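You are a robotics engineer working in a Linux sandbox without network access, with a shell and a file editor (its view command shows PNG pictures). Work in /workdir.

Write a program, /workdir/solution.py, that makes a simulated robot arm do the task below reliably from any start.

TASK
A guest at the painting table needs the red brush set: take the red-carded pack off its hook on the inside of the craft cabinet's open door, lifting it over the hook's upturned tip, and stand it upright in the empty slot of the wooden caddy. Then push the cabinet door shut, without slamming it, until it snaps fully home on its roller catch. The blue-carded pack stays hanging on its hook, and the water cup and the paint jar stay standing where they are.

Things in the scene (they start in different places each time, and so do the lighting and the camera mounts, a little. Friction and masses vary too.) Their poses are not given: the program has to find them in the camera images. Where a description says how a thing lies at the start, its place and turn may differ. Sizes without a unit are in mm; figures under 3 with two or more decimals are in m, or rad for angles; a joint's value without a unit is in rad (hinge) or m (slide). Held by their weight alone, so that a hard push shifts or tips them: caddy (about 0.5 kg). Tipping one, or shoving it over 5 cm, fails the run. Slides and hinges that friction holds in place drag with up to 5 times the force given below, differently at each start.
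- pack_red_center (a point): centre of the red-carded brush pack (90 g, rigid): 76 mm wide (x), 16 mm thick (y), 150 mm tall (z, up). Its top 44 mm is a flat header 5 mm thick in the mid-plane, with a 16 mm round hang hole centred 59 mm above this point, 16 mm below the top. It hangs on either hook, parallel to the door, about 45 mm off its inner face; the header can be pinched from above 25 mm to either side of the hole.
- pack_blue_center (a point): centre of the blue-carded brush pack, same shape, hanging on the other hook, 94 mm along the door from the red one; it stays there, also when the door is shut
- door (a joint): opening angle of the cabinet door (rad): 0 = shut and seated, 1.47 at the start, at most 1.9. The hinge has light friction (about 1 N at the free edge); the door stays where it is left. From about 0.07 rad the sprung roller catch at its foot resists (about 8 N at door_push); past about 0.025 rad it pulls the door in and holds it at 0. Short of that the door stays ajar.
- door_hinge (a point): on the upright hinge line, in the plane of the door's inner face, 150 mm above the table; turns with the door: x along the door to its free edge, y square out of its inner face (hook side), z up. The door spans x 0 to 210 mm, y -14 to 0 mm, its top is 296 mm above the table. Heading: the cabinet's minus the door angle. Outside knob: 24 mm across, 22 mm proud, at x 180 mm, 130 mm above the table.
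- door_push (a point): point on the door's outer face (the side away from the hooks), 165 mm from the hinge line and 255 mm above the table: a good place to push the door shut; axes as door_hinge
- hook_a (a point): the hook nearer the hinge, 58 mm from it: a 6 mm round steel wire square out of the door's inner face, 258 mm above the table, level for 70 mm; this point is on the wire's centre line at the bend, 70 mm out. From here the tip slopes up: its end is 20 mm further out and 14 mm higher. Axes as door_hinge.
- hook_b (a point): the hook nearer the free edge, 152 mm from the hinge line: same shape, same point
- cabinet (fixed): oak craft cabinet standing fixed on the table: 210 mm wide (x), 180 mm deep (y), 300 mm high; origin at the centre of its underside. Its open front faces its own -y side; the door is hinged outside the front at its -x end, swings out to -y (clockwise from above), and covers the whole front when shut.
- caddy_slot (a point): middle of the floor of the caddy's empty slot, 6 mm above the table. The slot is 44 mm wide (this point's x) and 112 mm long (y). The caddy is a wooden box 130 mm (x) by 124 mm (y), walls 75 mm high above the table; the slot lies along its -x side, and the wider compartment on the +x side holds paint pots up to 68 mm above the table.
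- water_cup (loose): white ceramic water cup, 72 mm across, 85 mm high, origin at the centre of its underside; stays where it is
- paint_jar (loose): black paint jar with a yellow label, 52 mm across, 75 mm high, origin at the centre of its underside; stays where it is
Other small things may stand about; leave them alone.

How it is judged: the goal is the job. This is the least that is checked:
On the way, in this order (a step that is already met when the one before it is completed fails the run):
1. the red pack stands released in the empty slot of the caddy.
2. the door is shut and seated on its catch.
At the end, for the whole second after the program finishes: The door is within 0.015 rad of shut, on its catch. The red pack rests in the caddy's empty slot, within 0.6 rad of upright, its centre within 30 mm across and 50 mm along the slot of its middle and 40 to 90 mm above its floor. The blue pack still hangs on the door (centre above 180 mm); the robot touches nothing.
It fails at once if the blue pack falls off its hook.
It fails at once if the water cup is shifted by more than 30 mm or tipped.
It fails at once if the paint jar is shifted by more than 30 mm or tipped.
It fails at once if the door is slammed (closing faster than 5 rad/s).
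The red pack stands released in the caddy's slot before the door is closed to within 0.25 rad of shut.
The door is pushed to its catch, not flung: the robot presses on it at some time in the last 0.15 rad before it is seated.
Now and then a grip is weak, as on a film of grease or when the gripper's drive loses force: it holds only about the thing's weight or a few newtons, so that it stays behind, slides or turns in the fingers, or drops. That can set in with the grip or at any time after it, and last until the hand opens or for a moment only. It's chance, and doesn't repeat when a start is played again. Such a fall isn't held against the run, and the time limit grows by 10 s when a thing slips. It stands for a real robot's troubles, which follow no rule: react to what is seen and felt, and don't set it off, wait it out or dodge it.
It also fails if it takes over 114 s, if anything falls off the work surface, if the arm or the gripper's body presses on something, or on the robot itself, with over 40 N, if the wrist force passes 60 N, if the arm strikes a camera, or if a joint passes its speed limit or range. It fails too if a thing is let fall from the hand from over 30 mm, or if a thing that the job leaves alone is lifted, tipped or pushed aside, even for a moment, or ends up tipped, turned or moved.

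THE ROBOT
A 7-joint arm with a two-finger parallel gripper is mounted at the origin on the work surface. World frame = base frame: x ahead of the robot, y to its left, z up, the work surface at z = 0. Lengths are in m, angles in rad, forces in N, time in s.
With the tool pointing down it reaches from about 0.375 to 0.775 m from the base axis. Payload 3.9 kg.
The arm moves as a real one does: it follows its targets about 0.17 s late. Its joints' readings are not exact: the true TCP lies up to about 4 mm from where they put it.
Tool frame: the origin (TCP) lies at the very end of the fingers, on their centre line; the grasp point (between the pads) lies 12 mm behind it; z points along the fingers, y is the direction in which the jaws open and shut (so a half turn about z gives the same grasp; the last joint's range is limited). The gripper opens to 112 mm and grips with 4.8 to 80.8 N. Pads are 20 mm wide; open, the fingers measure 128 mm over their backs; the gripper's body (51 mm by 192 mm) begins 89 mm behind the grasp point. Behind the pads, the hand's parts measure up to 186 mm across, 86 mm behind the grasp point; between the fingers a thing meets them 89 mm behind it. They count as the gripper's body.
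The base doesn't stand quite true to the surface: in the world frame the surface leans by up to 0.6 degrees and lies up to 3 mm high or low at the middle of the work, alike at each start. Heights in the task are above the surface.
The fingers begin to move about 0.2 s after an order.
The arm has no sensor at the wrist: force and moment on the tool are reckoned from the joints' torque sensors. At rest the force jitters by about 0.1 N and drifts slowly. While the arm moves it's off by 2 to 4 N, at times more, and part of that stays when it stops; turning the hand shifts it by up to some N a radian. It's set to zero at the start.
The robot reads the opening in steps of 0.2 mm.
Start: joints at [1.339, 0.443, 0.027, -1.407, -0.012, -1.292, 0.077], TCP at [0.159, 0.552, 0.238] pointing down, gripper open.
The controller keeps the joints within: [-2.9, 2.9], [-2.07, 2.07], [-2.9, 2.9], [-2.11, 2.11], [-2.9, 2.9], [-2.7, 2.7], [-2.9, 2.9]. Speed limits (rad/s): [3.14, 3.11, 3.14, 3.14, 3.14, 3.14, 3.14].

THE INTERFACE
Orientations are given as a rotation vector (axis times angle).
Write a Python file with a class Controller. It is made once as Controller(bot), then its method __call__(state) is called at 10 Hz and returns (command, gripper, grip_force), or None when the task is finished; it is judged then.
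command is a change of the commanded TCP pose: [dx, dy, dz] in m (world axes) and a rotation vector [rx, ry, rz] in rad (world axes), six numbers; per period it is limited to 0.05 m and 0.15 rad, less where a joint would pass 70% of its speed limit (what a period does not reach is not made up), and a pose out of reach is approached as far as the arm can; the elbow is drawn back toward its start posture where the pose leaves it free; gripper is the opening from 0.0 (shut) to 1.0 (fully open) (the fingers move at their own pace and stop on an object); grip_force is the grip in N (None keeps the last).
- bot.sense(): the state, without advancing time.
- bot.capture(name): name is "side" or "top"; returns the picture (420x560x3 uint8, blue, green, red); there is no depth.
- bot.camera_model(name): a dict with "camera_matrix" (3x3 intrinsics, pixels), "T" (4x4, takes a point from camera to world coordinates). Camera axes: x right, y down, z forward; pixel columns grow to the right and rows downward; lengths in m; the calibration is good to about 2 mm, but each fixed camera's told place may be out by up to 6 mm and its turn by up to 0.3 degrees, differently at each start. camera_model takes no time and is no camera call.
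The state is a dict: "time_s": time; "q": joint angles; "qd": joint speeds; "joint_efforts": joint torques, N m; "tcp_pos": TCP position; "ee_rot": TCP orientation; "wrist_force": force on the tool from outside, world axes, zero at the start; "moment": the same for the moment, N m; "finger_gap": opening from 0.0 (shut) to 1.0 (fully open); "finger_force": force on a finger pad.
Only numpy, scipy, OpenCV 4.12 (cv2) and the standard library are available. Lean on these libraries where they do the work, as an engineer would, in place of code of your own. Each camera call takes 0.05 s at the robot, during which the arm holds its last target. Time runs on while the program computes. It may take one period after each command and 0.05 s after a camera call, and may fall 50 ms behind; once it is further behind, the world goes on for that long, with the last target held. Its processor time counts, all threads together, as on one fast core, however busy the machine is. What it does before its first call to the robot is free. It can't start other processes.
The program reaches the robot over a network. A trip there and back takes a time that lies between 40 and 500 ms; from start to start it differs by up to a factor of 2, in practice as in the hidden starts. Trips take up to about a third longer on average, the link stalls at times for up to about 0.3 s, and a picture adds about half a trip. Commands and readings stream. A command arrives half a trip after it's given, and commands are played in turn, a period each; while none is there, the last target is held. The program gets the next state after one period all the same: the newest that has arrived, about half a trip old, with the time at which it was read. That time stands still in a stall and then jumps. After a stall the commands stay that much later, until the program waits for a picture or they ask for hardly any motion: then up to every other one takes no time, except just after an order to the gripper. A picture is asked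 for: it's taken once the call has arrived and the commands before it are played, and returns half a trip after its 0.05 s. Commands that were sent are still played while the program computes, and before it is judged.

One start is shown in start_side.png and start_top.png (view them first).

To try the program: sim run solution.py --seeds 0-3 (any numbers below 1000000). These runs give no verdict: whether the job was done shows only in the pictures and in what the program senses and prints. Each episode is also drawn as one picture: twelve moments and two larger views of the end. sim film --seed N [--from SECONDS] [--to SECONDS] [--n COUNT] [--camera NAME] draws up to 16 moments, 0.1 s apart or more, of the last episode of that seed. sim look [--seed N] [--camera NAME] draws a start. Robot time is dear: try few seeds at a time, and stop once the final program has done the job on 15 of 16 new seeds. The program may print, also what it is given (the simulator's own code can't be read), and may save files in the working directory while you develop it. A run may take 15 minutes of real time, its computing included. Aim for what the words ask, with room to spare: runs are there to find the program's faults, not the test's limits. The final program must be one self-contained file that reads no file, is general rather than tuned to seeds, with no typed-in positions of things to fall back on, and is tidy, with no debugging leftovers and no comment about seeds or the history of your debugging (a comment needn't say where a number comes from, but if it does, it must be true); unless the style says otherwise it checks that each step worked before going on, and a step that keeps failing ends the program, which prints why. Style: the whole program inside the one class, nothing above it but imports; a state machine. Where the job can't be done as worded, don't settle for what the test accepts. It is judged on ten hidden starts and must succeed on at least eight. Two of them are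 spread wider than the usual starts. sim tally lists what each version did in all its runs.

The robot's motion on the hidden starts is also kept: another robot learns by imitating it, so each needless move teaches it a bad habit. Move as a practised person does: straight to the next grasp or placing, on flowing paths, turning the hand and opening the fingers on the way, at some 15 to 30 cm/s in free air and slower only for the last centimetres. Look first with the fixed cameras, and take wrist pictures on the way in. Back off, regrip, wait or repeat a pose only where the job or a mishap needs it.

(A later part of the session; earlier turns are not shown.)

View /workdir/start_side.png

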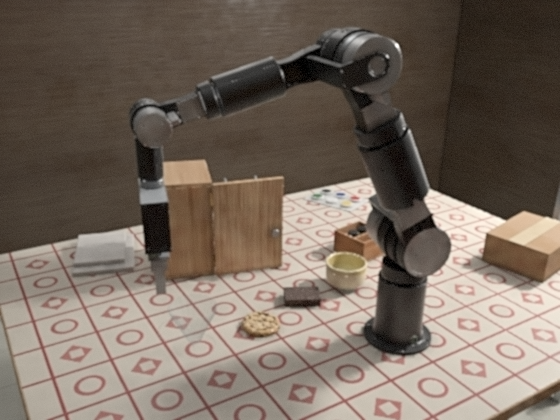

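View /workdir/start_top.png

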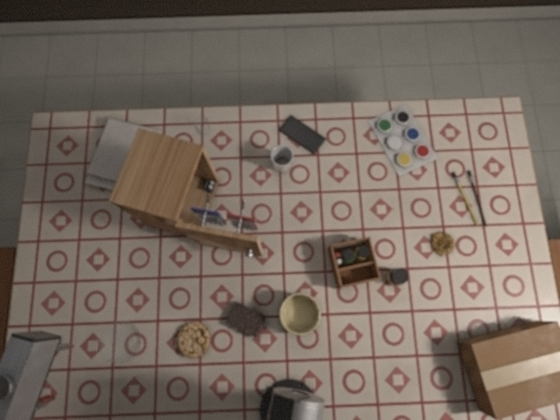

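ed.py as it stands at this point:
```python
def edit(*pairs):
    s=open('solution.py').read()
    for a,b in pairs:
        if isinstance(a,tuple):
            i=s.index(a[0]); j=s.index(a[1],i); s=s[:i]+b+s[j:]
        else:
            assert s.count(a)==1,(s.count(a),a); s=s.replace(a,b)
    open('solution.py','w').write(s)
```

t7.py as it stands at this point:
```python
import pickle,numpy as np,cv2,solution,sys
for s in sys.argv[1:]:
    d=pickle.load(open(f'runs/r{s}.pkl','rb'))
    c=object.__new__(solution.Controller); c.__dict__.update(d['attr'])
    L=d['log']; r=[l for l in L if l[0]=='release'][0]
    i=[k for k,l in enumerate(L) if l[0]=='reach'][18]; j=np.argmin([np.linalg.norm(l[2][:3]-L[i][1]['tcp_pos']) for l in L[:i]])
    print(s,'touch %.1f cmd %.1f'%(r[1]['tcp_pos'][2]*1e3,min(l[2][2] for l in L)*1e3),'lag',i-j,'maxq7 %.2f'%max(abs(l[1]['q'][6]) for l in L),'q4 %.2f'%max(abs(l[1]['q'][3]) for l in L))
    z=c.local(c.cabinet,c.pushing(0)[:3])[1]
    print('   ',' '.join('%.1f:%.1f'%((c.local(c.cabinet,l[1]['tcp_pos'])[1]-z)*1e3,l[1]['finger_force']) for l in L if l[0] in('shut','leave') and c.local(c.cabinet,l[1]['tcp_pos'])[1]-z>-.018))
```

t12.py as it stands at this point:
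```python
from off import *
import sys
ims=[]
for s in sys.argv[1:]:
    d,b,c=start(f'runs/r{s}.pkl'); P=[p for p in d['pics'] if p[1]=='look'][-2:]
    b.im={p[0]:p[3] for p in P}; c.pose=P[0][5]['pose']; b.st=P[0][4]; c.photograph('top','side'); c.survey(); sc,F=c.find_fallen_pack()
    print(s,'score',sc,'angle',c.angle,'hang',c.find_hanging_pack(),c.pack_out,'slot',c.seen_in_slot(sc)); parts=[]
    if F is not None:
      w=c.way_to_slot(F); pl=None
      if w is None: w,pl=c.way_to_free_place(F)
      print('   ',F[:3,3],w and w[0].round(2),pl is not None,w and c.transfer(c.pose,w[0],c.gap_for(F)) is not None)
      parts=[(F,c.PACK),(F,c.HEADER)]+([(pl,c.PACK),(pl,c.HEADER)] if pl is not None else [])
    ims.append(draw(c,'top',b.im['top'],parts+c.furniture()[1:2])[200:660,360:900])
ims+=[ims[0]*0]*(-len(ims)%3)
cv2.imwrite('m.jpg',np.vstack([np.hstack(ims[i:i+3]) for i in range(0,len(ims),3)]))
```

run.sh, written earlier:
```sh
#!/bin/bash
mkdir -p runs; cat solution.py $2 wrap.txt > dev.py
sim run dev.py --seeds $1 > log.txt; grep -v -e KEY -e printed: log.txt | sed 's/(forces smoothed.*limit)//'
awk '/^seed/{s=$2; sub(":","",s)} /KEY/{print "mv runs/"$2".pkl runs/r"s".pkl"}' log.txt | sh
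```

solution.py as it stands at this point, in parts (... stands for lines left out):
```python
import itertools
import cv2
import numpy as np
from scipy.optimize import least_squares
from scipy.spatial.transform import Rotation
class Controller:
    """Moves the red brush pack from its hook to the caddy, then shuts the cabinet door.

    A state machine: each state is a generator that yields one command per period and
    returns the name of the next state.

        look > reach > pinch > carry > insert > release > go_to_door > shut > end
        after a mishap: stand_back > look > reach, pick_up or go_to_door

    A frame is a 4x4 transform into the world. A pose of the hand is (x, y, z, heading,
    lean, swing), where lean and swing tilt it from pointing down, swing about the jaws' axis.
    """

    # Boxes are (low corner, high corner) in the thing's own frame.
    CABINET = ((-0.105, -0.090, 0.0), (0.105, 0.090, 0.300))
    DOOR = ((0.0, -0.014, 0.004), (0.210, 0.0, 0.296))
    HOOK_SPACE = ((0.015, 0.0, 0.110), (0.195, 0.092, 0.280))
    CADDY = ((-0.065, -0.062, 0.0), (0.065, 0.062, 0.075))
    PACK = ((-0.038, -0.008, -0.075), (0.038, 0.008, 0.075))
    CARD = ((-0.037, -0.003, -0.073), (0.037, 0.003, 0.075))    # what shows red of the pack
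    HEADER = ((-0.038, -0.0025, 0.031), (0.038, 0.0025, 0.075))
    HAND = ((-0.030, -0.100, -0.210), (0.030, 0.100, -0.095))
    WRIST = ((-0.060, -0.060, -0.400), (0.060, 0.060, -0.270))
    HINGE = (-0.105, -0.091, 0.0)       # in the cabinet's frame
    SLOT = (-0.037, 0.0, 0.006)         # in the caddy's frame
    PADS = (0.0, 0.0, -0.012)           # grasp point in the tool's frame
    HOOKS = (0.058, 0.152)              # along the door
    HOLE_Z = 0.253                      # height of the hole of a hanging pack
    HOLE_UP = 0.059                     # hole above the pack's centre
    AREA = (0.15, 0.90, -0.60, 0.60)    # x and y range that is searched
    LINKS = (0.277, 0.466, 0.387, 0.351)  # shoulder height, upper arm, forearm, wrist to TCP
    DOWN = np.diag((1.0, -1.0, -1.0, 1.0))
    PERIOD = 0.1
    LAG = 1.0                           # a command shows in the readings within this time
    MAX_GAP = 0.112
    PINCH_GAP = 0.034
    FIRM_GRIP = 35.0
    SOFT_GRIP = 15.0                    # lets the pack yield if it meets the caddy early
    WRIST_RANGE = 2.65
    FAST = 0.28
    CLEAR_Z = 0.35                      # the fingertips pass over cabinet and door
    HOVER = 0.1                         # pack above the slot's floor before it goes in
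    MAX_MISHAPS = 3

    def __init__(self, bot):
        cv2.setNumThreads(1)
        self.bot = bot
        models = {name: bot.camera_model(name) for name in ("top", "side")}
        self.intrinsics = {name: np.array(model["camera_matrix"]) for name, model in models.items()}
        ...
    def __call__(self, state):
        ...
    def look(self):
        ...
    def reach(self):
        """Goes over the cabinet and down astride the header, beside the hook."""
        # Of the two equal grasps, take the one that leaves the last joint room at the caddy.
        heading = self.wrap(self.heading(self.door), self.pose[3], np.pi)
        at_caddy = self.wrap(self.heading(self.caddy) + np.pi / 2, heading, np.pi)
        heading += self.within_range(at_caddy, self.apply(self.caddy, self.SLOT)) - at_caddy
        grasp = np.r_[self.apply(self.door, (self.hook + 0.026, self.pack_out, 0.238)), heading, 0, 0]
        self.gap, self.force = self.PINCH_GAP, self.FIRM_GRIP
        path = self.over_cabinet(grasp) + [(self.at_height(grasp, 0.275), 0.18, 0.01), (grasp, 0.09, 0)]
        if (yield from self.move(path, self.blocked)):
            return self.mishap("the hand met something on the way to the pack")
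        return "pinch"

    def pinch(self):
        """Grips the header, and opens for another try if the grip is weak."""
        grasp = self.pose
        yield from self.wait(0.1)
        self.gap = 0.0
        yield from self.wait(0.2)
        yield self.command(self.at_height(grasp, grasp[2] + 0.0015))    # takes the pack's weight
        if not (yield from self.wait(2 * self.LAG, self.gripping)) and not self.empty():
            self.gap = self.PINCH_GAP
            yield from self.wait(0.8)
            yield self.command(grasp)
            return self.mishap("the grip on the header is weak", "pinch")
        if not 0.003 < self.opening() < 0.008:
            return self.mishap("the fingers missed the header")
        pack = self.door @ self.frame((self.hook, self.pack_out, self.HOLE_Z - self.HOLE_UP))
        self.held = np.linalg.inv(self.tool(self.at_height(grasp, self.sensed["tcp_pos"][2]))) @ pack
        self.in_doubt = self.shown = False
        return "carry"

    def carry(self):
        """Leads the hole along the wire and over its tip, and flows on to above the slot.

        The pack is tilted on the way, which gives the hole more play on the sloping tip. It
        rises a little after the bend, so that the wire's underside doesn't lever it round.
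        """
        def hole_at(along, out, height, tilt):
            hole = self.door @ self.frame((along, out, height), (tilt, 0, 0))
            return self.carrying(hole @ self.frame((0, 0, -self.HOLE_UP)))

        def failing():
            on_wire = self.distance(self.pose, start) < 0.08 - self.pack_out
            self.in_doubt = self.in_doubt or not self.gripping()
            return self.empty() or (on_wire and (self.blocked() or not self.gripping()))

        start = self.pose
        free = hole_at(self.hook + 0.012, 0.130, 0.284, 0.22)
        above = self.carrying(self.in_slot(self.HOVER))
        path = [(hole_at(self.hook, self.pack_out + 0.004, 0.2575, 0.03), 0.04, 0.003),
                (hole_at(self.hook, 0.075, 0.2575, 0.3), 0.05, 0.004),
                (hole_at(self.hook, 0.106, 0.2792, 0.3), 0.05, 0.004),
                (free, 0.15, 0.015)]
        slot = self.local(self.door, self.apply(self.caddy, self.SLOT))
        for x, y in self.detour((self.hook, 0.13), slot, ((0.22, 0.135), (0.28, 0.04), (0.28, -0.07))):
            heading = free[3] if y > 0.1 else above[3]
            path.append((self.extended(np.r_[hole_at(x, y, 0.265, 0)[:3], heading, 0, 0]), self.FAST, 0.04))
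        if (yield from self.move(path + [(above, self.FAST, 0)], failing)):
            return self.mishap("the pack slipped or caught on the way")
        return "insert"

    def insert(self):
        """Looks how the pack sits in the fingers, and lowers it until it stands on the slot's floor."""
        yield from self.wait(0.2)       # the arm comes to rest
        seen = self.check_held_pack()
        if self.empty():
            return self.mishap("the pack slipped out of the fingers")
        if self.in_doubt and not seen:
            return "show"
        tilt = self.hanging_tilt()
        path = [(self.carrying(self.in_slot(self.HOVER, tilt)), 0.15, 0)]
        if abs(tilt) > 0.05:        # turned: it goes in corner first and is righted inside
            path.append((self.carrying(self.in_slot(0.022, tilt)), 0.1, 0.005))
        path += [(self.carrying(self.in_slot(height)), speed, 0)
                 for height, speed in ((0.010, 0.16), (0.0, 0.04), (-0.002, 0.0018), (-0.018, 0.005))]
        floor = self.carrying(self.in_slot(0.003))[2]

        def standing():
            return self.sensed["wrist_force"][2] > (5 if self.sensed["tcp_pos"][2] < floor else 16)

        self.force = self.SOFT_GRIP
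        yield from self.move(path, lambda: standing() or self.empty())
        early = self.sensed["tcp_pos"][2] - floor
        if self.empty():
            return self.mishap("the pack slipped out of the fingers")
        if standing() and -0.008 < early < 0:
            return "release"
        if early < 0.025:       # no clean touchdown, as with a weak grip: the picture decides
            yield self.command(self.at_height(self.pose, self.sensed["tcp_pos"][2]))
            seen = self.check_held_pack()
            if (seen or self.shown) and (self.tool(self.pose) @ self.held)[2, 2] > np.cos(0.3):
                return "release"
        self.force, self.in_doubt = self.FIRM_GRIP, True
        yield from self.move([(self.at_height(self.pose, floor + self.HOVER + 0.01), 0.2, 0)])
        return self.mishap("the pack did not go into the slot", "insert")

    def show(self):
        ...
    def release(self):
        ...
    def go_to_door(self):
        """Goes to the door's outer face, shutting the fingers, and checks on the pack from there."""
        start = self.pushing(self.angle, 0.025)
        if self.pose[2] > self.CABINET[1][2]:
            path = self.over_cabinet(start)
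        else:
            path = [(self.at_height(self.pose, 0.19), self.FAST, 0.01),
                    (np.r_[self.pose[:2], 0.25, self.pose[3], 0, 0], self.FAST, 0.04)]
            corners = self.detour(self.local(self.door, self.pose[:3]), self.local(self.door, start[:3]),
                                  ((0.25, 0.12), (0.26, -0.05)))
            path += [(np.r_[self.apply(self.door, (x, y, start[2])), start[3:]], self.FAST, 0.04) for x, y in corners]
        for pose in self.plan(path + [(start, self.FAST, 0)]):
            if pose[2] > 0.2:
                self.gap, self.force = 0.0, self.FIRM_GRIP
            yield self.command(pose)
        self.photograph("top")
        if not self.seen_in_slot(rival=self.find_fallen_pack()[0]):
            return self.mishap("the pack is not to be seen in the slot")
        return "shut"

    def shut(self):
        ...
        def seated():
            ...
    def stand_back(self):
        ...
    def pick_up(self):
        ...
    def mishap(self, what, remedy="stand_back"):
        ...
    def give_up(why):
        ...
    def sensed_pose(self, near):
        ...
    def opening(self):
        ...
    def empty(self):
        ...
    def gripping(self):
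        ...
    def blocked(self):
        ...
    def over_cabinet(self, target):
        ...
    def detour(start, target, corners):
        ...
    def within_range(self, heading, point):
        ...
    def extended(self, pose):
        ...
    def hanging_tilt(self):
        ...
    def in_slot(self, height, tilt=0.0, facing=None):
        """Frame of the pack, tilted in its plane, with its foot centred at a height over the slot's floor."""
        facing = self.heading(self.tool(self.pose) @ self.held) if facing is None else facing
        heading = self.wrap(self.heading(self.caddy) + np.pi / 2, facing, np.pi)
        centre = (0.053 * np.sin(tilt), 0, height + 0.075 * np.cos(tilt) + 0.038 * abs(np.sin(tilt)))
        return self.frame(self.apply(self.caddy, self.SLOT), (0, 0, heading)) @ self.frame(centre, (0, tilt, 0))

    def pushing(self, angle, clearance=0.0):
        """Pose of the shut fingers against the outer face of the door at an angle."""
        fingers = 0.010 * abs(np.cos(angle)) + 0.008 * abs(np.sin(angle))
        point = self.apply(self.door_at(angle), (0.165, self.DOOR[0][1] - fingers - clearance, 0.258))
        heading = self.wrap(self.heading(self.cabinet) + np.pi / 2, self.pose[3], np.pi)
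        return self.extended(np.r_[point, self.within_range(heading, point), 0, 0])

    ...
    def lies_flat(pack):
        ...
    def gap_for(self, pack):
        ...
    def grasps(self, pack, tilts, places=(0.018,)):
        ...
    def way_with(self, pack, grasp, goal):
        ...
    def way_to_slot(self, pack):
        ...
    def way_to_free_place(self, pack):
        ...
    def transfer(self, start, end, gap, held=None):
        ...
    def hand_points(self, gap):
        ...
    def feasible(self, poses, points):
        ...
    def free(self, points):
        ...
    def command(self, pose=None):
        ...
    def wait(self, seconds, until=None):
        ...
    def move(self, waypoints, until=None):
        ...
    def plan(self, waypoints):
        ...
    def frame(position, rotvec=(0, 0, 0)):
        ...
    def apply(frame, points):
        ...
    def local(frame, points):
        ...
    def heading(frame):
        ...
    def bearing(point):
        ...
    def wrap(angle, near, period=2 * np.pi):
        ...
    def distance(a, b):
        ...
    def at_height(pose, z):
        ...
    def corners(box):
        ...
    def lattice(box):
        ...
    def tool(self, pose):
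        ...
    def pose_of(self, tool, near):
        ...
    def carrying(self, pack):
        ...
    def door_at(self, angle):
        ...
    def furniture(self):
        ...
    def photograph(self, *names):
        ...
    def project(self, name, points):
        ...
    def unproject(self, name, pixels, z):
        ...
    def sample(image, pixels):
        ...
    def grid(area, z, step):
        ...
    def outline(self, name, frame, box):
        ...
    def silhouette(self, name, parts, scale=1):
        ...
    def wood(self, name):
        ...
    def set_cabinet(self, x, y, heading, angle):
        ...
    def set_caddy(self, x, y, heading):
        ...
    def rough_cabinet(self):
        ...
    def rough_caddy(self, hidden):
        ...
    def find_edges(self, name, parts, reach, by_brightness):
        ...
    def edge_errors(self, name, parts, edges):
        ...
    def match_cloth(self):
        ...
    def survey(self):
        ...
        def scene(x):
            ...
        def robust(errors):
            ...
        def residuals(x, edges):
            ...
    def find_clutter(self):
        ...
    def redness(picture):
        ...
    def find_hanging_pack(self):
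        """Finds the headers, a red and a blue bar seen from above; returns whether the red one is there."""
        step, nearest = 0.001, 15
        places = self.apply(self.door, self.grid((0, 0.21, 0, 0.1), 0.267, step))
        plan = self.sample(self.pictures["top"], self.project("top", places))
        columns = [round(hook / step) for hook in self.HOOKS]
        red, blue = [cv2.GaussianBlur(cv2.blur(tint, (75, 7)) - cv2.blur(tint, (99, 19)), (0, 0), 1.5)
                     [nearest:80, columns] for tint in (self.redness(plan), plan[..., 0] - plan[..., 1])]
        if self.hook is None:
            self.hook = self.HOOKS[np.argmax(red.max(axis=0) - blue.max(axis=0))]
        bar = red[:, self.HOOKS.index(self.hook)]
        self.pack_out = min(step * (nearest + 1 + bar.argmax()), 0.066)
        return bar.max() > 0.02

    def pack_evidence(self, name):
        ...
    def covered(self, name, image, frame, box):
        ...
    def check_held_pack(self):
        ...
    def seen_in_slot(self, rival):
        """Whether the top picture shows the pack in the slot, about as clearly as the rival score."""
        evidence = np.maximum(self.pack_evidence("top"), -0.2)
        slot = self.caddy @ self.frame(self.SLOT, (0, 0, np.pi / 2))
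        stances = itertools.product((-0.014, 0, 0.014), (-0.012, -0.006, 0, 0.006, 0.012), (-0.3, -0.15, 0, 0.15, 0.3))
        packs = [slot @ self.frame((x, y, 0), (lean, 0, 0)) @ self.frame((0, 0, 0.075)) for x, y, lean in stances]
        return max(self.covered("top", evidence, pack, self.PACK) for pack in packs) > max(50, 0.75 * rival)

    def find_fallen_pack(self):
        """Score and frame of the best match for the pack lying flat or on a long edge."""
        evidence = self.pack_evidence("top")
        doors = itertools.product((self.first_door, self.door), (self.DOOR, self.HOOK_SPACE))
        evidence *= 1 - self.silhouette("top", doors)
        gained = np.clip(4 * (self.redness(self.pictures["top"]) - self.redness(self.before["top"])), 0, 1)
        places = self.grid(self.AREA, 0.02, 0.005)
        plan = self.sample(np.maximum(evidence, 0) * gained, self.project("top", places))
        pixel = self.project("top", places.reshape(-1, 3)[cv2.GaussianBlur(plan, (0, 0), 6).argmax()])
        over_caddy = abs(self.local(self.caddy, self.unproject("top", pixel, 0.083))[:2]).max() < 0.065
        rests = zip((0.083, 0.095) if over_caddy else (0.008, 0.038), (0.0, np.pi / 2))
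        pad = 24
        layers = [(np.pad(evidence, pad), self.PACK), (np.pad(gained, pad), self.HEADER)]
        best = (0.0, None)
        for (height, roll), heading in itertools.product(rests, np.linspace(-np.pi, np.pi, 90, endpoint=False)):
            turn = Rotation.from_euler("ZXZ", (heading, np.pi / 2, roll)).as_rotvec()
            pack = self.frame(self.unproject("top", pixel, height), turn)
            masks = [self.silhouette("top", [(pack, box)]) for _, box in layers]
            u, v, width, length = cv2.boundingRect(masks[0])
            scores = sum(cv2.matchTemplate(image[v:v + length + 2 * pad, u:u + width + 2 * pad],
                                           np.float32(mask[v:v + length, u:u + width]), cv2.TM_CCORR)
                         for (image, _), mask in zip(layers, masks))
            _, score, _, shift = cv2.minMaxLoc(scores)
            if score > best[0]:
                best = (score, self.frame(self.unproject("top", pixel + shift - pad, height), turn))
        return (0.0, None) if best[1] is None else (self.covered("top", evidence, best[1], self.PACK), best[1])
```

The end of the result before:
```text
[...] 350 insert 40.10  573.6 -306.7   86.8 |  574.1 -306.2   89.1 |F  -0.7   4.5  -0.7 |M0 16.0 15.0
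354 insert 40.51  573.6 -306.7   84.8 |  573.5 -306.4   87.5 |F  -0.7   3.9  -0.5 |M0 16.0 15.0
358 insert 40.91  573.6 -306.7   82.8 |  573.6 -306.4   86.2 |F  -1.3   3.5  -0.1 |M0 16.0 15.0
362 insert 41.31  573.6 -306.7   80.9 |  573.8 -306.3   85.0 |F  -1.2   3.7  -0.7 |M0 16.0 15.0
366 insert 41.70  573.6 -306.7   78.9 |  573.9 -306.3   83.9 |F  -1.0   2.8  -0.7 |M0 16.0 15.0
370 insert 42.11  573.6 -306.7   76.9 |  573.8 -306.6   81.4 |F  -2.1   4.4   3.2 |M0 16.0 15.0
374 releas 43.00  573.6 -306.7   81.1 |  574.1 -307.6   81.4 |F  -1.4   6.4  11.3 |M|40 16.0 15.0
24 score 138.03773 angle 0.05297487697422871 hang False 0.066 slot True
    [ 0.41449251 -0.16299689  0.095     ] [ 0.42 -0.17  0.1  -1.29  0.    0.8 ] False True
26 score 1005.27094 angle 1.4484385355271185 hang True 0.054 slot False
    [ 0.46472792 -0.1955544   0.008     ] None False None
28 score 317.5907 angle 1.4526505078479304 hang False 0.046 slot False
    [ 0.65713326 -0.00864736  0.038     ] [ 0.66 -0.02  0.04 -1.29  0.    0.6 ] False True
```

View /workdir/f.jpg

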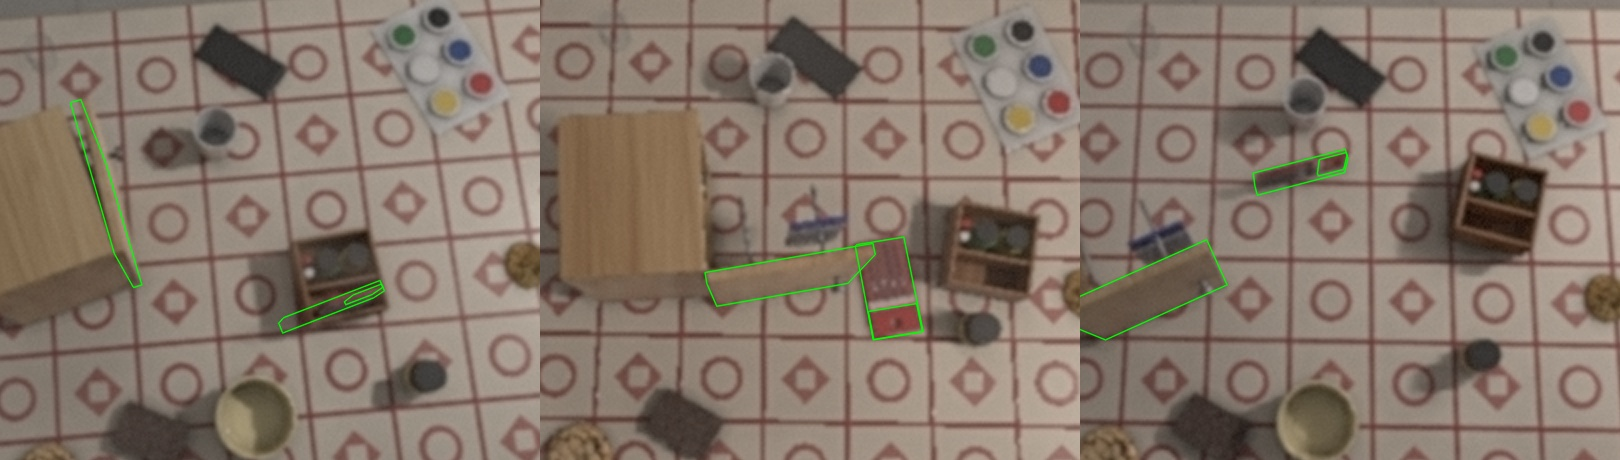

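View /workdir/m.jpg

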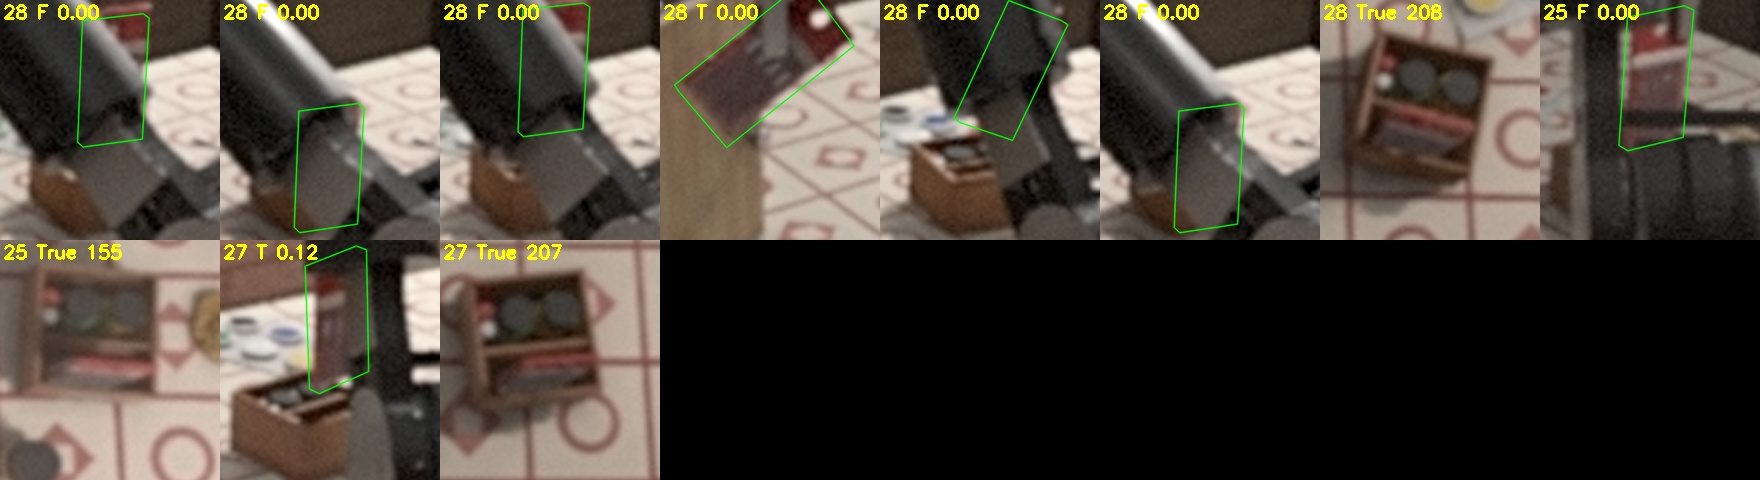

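```bash
cd /workdir; python3 - <<'E'
from ed import edit
edit(("        grasp = np.r_[self.apply(self.door, (self.hook + 0.026, self.pack_out, 0.238)), heading, 0, 0]\n","        grasp = self.pinching(heading)\n"),
("    def pushing(",'''    def pinching(self, heading):
        """Pose astride the hanging pack's header, beside the hook."""
        return np.r_[self.apply(self.door, (self.hook + 0.026, self.pack_out, 0.238)), heading, 0, 0]

    def pushing('''),
("Goes over the cabinet and down astride the header, beside the hook.","Goes over the cabinet and down astride the header."),
('''        """Grips the header, and opens for another try if the grip is weak."""\n''','''        """Grips the header and checks the grip's force and width."""\n'''),
(("        if not (yield from self.wait(2 * self.LAG, self.gripping)) and","        if not 0.003 <"),'''        if not (yield from self.wait(1.5 * self.LAG, self.gripping)) and not self.empty():
            return self.mishap("the grip on the header is weak", "regrip")
'''),
("    def carry(self):",'''    def regrip(self):
        """Leaves the pack hanging where it is on the wire, and takes hold anew."""
        self.gap = self.PINCH_GAP
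        self.pack_out = min(self.local(self.door, self.pose[:3])[1], self.LEVEL_WIRE)
        yield from self.wait(0.5)
        yield from self.move([(self.pinching(self.pose[3]), 0.05, 0)])
        return "pinch"

    def carry(self):'''),
("bar.argmax()), 0.066)","bar.argmax()), self.LEVEL_WIRE)"),
("    HOLE_Z = ","    LEVEL_WIRE = 0.066                  # a pack hangs no further out from the door than this\n    HOLE_Z = "),
('''        if (yield from self.move(path + [(above, self.FAST, 0)], failing)):
            return self.mishap("the pack slipped or caught on the way")
        return "insert"
''','''        if not (yield from self.move(path + [(above, self.FAST, 0)], failing)):
            return "insert"
        if self.empty() or self.blocked():
            return self.mishap("the pack slipped out or caught on the way")
        return self.mishap("the grip on the header weakened", "regrip")
'''),
("standing() and -0.008 < early < 0","standing() and early < 0"),
("def find_fallen_pack(self)","def find_fallen_pack(self, headings=90)"),("np.pi, 90, endpoint","np.pi, headings, endpoint"),
("rival=self.find_fallen_pack()[0]","rival=self.find_fallen_pack(headings=20)[0]"),("0.75 * rival","0.9 * rival"),
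("        after a mishap: stand_back > look > reach, pick_up or go_to_door\n","""        weak grip at the hook:  regrip > pinch
        pack may have turned:   show > insert
        other mishaps:          stand_back > look > reach, pick_up or go_to_door
"""),("MAX_MISHAPS = 3","MAX_MISHAPS = 4"),
)
E
cat > h_weak.txt <<'E'

_C0=Controller
class Controller(_C0):
    def command(s,pose=None):
        d,g,f=_C0.command(s,pose)
        if s.state=='pinch' and s.mishaps==0: f=5
        if s.state=='carry' and s.mishaps==1: f=5
        return d,g,f
    def shut(s):
        r=yield from _C0.shut(s)
        yield from s.stand_back(); s.photograph('top','side'); s.survey(); print('door angle afterwards %.3f'%s.angle,r)
        return 'end'
E
bash run.sh 29-31 h_weak.txt | grep -v drawn; python3 t7.py 29 30 31 | cut -c1-260; python3 t12.py 29 30 31 >/dev/null; awk 'length>120' solution.py; wc -l solution.py; sed -n 88,335p solution.py
```

View /workdir/m.jpg

```text
seed 29: ran (27.97 s, 0.88 s of it while the program computed)
  peaks : {'wrist_N': 18.16, 'joint_speed': 0.39}
    Trying again: the grip on the header is weak.
    Trying again: the grip on the header weakened.
    door angle afterwards -0.005 end
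    look@0.0 reach@1.1 pinch@4.1 regrip@6.0 pinch@6.6 carry@7.5 regrip@7.8 pinch@8.5 carry@9.4 insert@12.5 release@14.7 go_to_door@15.2 shut@17.5 end@25.4
seed 30: ran (29.0 s, 0.91 s of it while the program computed)
  peaks : {'wrist_N': 28.61, 'joint_speed': 0.3}
    Trying again: the grip on the header is weak.
    Trying again: the grip on the header weakened.
    door angle afterwards -0.594 end
    look@0.0 reach@1.2 pinch@4.7 regrip@6.6 pinch@7.2 carry@8.1 regrip@8.4 pinch@9.1 carry@10.0 insert@13.1 release@15.7 go_to_door@16.2 shut@18.4 end@26.4
seed 31: ran (29.77 s, 0.89 s of it while the program computed)
  peaks : {'wrist_N': 13.5, 'joint_speed': 0.33}
    Trying again: the grip on the header is weak.
    Trying again: the grip on the header weakened.
    door angle afterwards -0.001 end
    look@0.0 reach@1.3 pinch@4.9 regrip@6.8 pinch@7.4 carry@8.3 regrip@8.7 pinch@9.4 carry@10.5 insert@13.1 release@16.4 go_to_door@16.9 shut@18.6 end@26.9
3 run
29 touch 129.5 cmd 126.0 lag 5 maxq7 2.19 q4 1.89
    -15.4:1.9 -11.8:2.0 -8.3:2.0 -5.6:2.0 -5.2:4.2 -4.3:4.4 -3.7:5.4 -3.4:5.8 -2.6:5.6 -1.5:5.1 -0.0:4.1 1.5:3.0 3.0:1.6 5.5:0.0 5.8:0.0 6.5:3.8 6.5:4.6 6.5:3.9 6.3:0.7 4.3:0.0 -5.1:0.0 -13.5:0.0 -3.2:0.0 6.4:0.0 14.6:0.0 24.7:0.0 33.6:0.0 42.5:0.0 52.3:0.0 62
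30 touch 126.6 cmd 125.5 lag 6 maxq7 1.87 q4 1.87
    -15.4:2.4 -10.8:2.4 -6.9:4.6 -5.1:6.1 -4.4:5.7 -4.0:5.5 -3.2:5.0 -2.6:4.5 -1.4:3.6 -0.0:2.5 1.9:1.2 4.5:2.7 4.5:3.1 4.5:4.1 4.5:3.8 4.4:1.4 3.4:0.0 -7.1:0.0 -5.2:0.0 16.4:0.0 34.5:0.0 51.9:0.0 67.1:0.0 81.8:0.0 102.3:0.0 117.3:0.0 136.8:0.0 153.3:0.0 173.0
31 touch 128.8 cmd 126.3 lag 6 maxq7 2.34 q4 1.83
    -15.2:2.5 -11.0:2.4 -8.4:2.4 -6.5:4.8 -5.0:6.2 -4.3:6.1 -3.5:5.8 -1.7:4.6 -0.1:3.4 1.6:2.0 3.4:0.8 5.3:2.8 5.3:2.2 5.3:3.1 5.3:4.2 5.2:3.4 5.2:2.2 4.8:0.0 -6.8:0.0 -16.5:0.0 -4.3:0.0 18.9:0.0 38.6:0.0 54.4:0.0 72.2:0.0 88.4:0.0 106.6:0.0 124.7:0.0 139.8:0.
966 solution.py

    # ---------------------------------------------------------------- states

    def look(self):
        """Finds the furniture and the red pack, and takes the job up from there."""
        self.photograph("top", "side")
        if not self.survey():
            return self.give_up("the cabinet or the caddy is not to be seen")
        hanging = self.find_hanging_pack()
        yield self.command()
        if not self.before:
            self.before, self.first_door = dict(self.pictures), self.door
            self.clutter = self.find_clutter()
        else:
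            fallen_score, self.fallen = self.find_fallen_pack()
            if self.seen_in_slot(rival=fallen_score):
                return "go_to_door"
            if fallen_score > 40:
                return "pick_up"
        return "reach" if hanging else self.give_up("the red pack is not to be seen")

    def reach(self):
        """Goes over the cabinet and down astride the header."""
        # Of the two equal grasps, take the one that leaves the last joint room at the caddy.
        heading = self.wrap(self.heading(self.door), self.pose[3], np.pi)
        at_caddy = self.wrap(self.heading(self.caddy) + np.pi / 2, heading, np.pi)
        heading += self.within_range(at_caddy, self.apply(self.caddy, self.SLOT)) - at_caddy
        grasp = self.pinching(heading)
        self.gap, self.force = self.PINCH_GAP, self.FIRM_GRIP
        path = self.over_cabinet(grasp) + [(self.at_height(grasp, 0.275), 0.18, 0.01), (grasp, 0.09, 0)]
        if (yield from self.move(path, self.blocked)):
            return self.mishap("the hand met something on the way to the pack")
        return "pinch"

    def pinch(self):
        """Grips the header and checks the grip's force and width."""
        grasp = self.pose
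        yield from self.wait(0.1)
        self.gap = 0.0
        yield from self.wait(0.2)
        yield self.command(self.at_height(grasp, grasp[2] + 0.0015))    # takes the pack's weight
        if not (yield from self.wait(1.5 * self.LAG, self.gripping)) and not self.empty():
            return self.mishap("the grip on the header is weak", "regrip")
        if not 0.003 < self.opening() < 0.008:
            return self.mishap("the fingers missed the header")
        pack = self.door @ self.frame((self.hook, self.pack_out, self.HOLE_Z - self.HOLE_UP))
        self.held = np.linalg.inv(self.tool(self.at_height(grasp, self.sensed["tcp_pos"][2]))) @ pack
        self.in_doubt = self.shown = False
        return "carry"

    def regrip(self):
        """Leaves the pack hanging where it is on the wire, and takes hold anew."""
        self.gap = self.PINCH_GAP
        self.pack_out = min(self.local(self.door, self.pose[:3])[1], self.LEVEL_WIRE)
        yield from self.wait(0.5)
        yield from self.move([(self.pinching(self.pose[3]), 0.05, 0)])
        return "pinch"

    def carry(self):
        """Leads the hole along the wire and over its tip, and flows on to above the slot.

        The pack is tilted on the way, which gives the hole more play on the sloping tip. It
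        rises a little after the bend, so that the wire's underside doesn't lever it round.
        """
        def hole_at(along, out, height, tilt):
            hole = self.door @ self.frame((along, out, height), (tilt, 0, 0))
            return self.carrying(hole @ self.frame((0, 0, -self.HOLE_UP)))

        def failing():
            on_wire = self.distance(self.pose, start) < 0.08 - self.pack_out
            self.in_doubt = self.in_doubt or not self.gripping()
            return self.empty() or (on_wire and (self.blocked() or not self.gripping()))

        start = self.pose
        free = hole_at(self.hook + 0.012, 0.130, 0.284, 0.22)
        above = self.carrying(self.in_slot(self.HOVER))
        path = [(hole_at(self.hook, self.pack_out + 0.004, 0.2575, 0.03), 0.04, 0.003),
                (hole_at(self.hook, 0.075, 0.2575, 0.3), 0.05, 0.004),
                (hole_at(self.hook, 0.106, 0.2792, 0.3), 0.05, 0.004),
                (free, 0.15, 0.015)]
        slot = self.local(self.door, self.apply(self.caddy, self.SLOT))
        for x, y in self.detour((self.hook, 0.13), slot, ((0.22, 0.135), (0.28, 0.04), (0.28, -0.07))):
            heading = free[3] if y > 0.1 else above[3]
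            path.append((self.extended(np.r_[hole_at(x, y, 0.265, 0)[:3], heading, 0, 0]), self.FAST, 0.04))
        if not (yield from self.move(path + [(above, self.FAST, 0)], failing)):
            return "insert"
        if self.empty() or self.blocked():
            return self.mishap("the pack slipped out or caught on the way")
        return self.mishap("the grip on the header weakened", "regrip")

    def insert(self):
        """Looks how the pack sits in the fingers, and lowers it until it stands on the slot's floor."""
        yield from self.wait(0.2)       # the arm comes to rest
        seen = self.check_held_pack()
        if self.empty():
            return self.mishap("the pack slipped out of the fingers")
        if self.in_doubt and not seen:
            return "show"
        tilt = self.hanging_tilt()
        path = [(self.carrying(self.in_slot(self.HOVER, tilt)), 0.15, 0)]
        if abs(tilt) > 0.05:        # turned: it goes in corner first and is righted inside
            path.append((self.carrying(self.in_slot(0.022, tilt)), 0.1, 0.005))
        path += [(self.carrying(self.in_slot(height)), speed, 0)
                 for height, speed in ((0.010, 0.16), (0.0, 0.04), (-0.002, 0.0018), (-0.018, 0.005))]
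        floor = self.carrying(self.in_slot(0.003))[2]

        def standing():
            return self.sensed["wrist_force"][2] > (5 if self.sensed["tcp_pos"][2] < floor else 16)

        self.force = self.SOFT_GRIP
        yield from self.move(path, lambda: standing() or self.empty())
        early = self.sensed["tcp_pos"][2] - floor
        if self.empty():
            return self.mishap("the pack slipped out of the fingers")
        if standing() and early < 0:
            return "release"
        if early < 0.025:       # no clean touchdown, as with a weak grip: the picture decides
            yield self.command(self.at_height(self.pose, self.sensed["tcp_pos"][2]))
            seen = self.check_held_pack()
            if (seen or self.shown) and (self.tool(self.pose) @ self.held)[2, 2] > np.cos(0.3):
                return "release"
        self.force, self.in_doubt = self.FIRM_GRIP, True
        yield from self.move([(self.at_height(self.pose, floor + self.HOVER + 0.01), 0.2, 0)])
        return self.mishap("the pack did not go into the slot", "insert")

    def show(self):
        """Takes a pack that may have slipped into the side camera's view, before the door, and back."""
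        self.in_doubt, self.shown = False, True
        view = np.r_[self.apply(self.door, (0.11, -0.09, 0.26)), self.pose[3], 0, 0]
        way = self.transfer(self.pose, view, self.opening(), self.held)
        if way and not (yield from self.move(way, self.empty)):
            yield from self.wait(0.2)
            self.check_held_pack()
            above = self.carrying(self.in_slot(self.HOVER, self.hanging_tilt()))
            way = self.transfer(self.pose, above, self.opening(), self.held)
            if way is None:
                return self.give_up("there is no free way back to the caddy")
            yield from self.move(way, self.empty)
        return "insert"

    def release(self):
        yield self.command(self.at_height(self.pose, self.sensed["tcp_pos"][2] - 0.0003))    # stops pressing
        self.gap = self.opening() + (0.024 if self.opening() < 0.03 else 0.014)
        yield from self.wait(0.4)
        return "go_to_door"

    def go_to_door(self):
        """Goes to the door's outer face, shutting the fingers, and checks on the pack from there."""
        start = self.pushing(self.angle, 0.025)
        if self.pose[2] > self.CABINET[1][2]:
            path = self.over_cabinet(start)
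        else:
            path = [(self.at_height(self.pose, 0.19), self.FAST, 0.01),
                    (np.r_[self.pose[:2], 0.25, self.pose[3], 0, 0], self.FAST, 0.04)]
            corners = self.detour(self.local(self.door, self.pose[:3]), self.local(self.door, start[:3]),
                                  ((0.25, 0.12), (0.26, -0.05)))
            path += [(np.r_[self.apply(self.door, (x, y, start[2])), start[3:]], self.FAST, 0.04) for x, y in corners]
        for pose in self.plan(path + [(start, self.FAST, 0)]):
            if pose[2] > 0.2:
                self.gap, self.force = 0.0, self.FIRM_GRIP
            yield self.command(pose)
        self.photograph("top")
        if not self.seen_in_slot(rival=self.find_fallen_pack(headings=20)[0]):
            return self.mishap("the pack is not to be seen in the slot")
        return "shut"

    def shut(self):
        """Swings the door to its catch, creeps on until it snaps in or is felt to be home, and lets go."""
        inward, home = self.cabinet[:3, 1], self.pushing(0.0)[:3]
        peak = 0.0

        def seated():
            nonlocal peak
            short = (home - self.sensed["tcp_pos"]) @ inward
            pressure = self.sensed["finger_force"]      # about half of the push
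            peak = max(peak, pressure) if short < 0.02 else 0.0
            snapped = pressure < 1.6 and peak - pressure > 3
            return short < 0.01 and (snapped or pressure > 9.5)

        angles = np.linspace(max(self.angle, 0.15), 0.14, 10)
        path = [(self.pushing(angles[0]), 0.1, 0.005)]
        path += [(self.pushing(angle), 0.18, 0.02) for angle in angles[1:]]
        path += [(self.pushing(0.0, 0.001), 0.04, 0), (self.pushing(0.0, -0.02), 0.007, 0)]
        stopped = yield from self.move(path, lambda: seated() or self.blocked())
        latched = seated() if stopped else (yield from self.wait(self.LAG, seated))
        contact = np.r_[self.sensed["tcp_pos"], self.pose[3:]]
        x, y, _ = self.local(self.door_at(0.0), contact[:3])
        outward = -self.door_at(max(0.0, np.arctan2(-y, x) - 0.14))[:3, 1]
        yield from self.move([(contact + np.r_[0.04 * outward, 0, 0, 0], 0.15, 0)])
        return "end" if latched else self.mishap("the door did not snap home")

    def stand_back(self):
        """Lets go and takes the arm out of the cameras' view."""
        self.gap = max(self.gap, min(self.opening() + 0.024, self.MAX_GAP))
        yield from self.wait(0.4)
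        yield from self.move([(self.at_height(self.pose, self.CLEAR_Z + 0.02), self.FAST, 0.03),
                              (self.at_height(self.home, self.CLEAR_Z), self.FAST, 0)])
        return "look"

    def pick_up(self):
        """Takes the fallen pack with a tilted hand and carries it, upright, to above the slot.

        Where there is no room for that, it first lays the pack down at a place that has room.
        """
        errand = self.way_to_slot(self.fallen)
        place = None
        if errand is None:
            errand, place = self.way_to_free_place(self.fallen)
        if errand is None:
            return self.give_up("the red pack fell where the hand has no room to take it")
        grasp, onward = errand
        self.gap, self.force = self.gap_for(self.fallen), self.FIRM_GRIP
        approach = self.transfer(self.pose, grasp, self.gap)
        if approach is None:
            return self.give_up("there is no free way to the fallen pack")
        if (yield from self.move(approach, self.blocked)):
            return self.mishap("the hand met something on the way to the fallen pack")
        yield from self.wait(0.2)
        self.gap = 0.0
        if not (yield from self.wait(2 * self.LAG, self.gripping)):
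            return self.mishap("the fingers missed the fallen pack")
        self.held = np.linalg.inv(self.tool(grasp)) @ self.fallen
        self.in_doubt, self.shown = self.fallen[2, 3] > self.CADDY[1][2], False
        if (yield from self.move(onward, self.empty)):
            return self.mishap("the pack slipped out of the fingers")
        if place is None:
            return "insert"
        self.fallen, self.gap = place, self.gap_for(place)
        yield from self.wait(0.6)
        return "pick_up"

    def mishap(self, what, remedy="stand_back"):
        self.mishaps += 1
        if self.mishaps > self.MAX_MISHAPS:
            return self.give_up(what)
        print(f"Trying again: {what}.")
        return remedy

    @staticmethod
    def give_up(why):
        print(f"Giving up: {why}.")
        return "end"

    # ---------------------------------------------------------------- senses

    def sensed_pose(self, near):
        return self.pose_of(self.frame(self.sensed["tcp_pos"], self.sensed["ee_rot"]), near)
```

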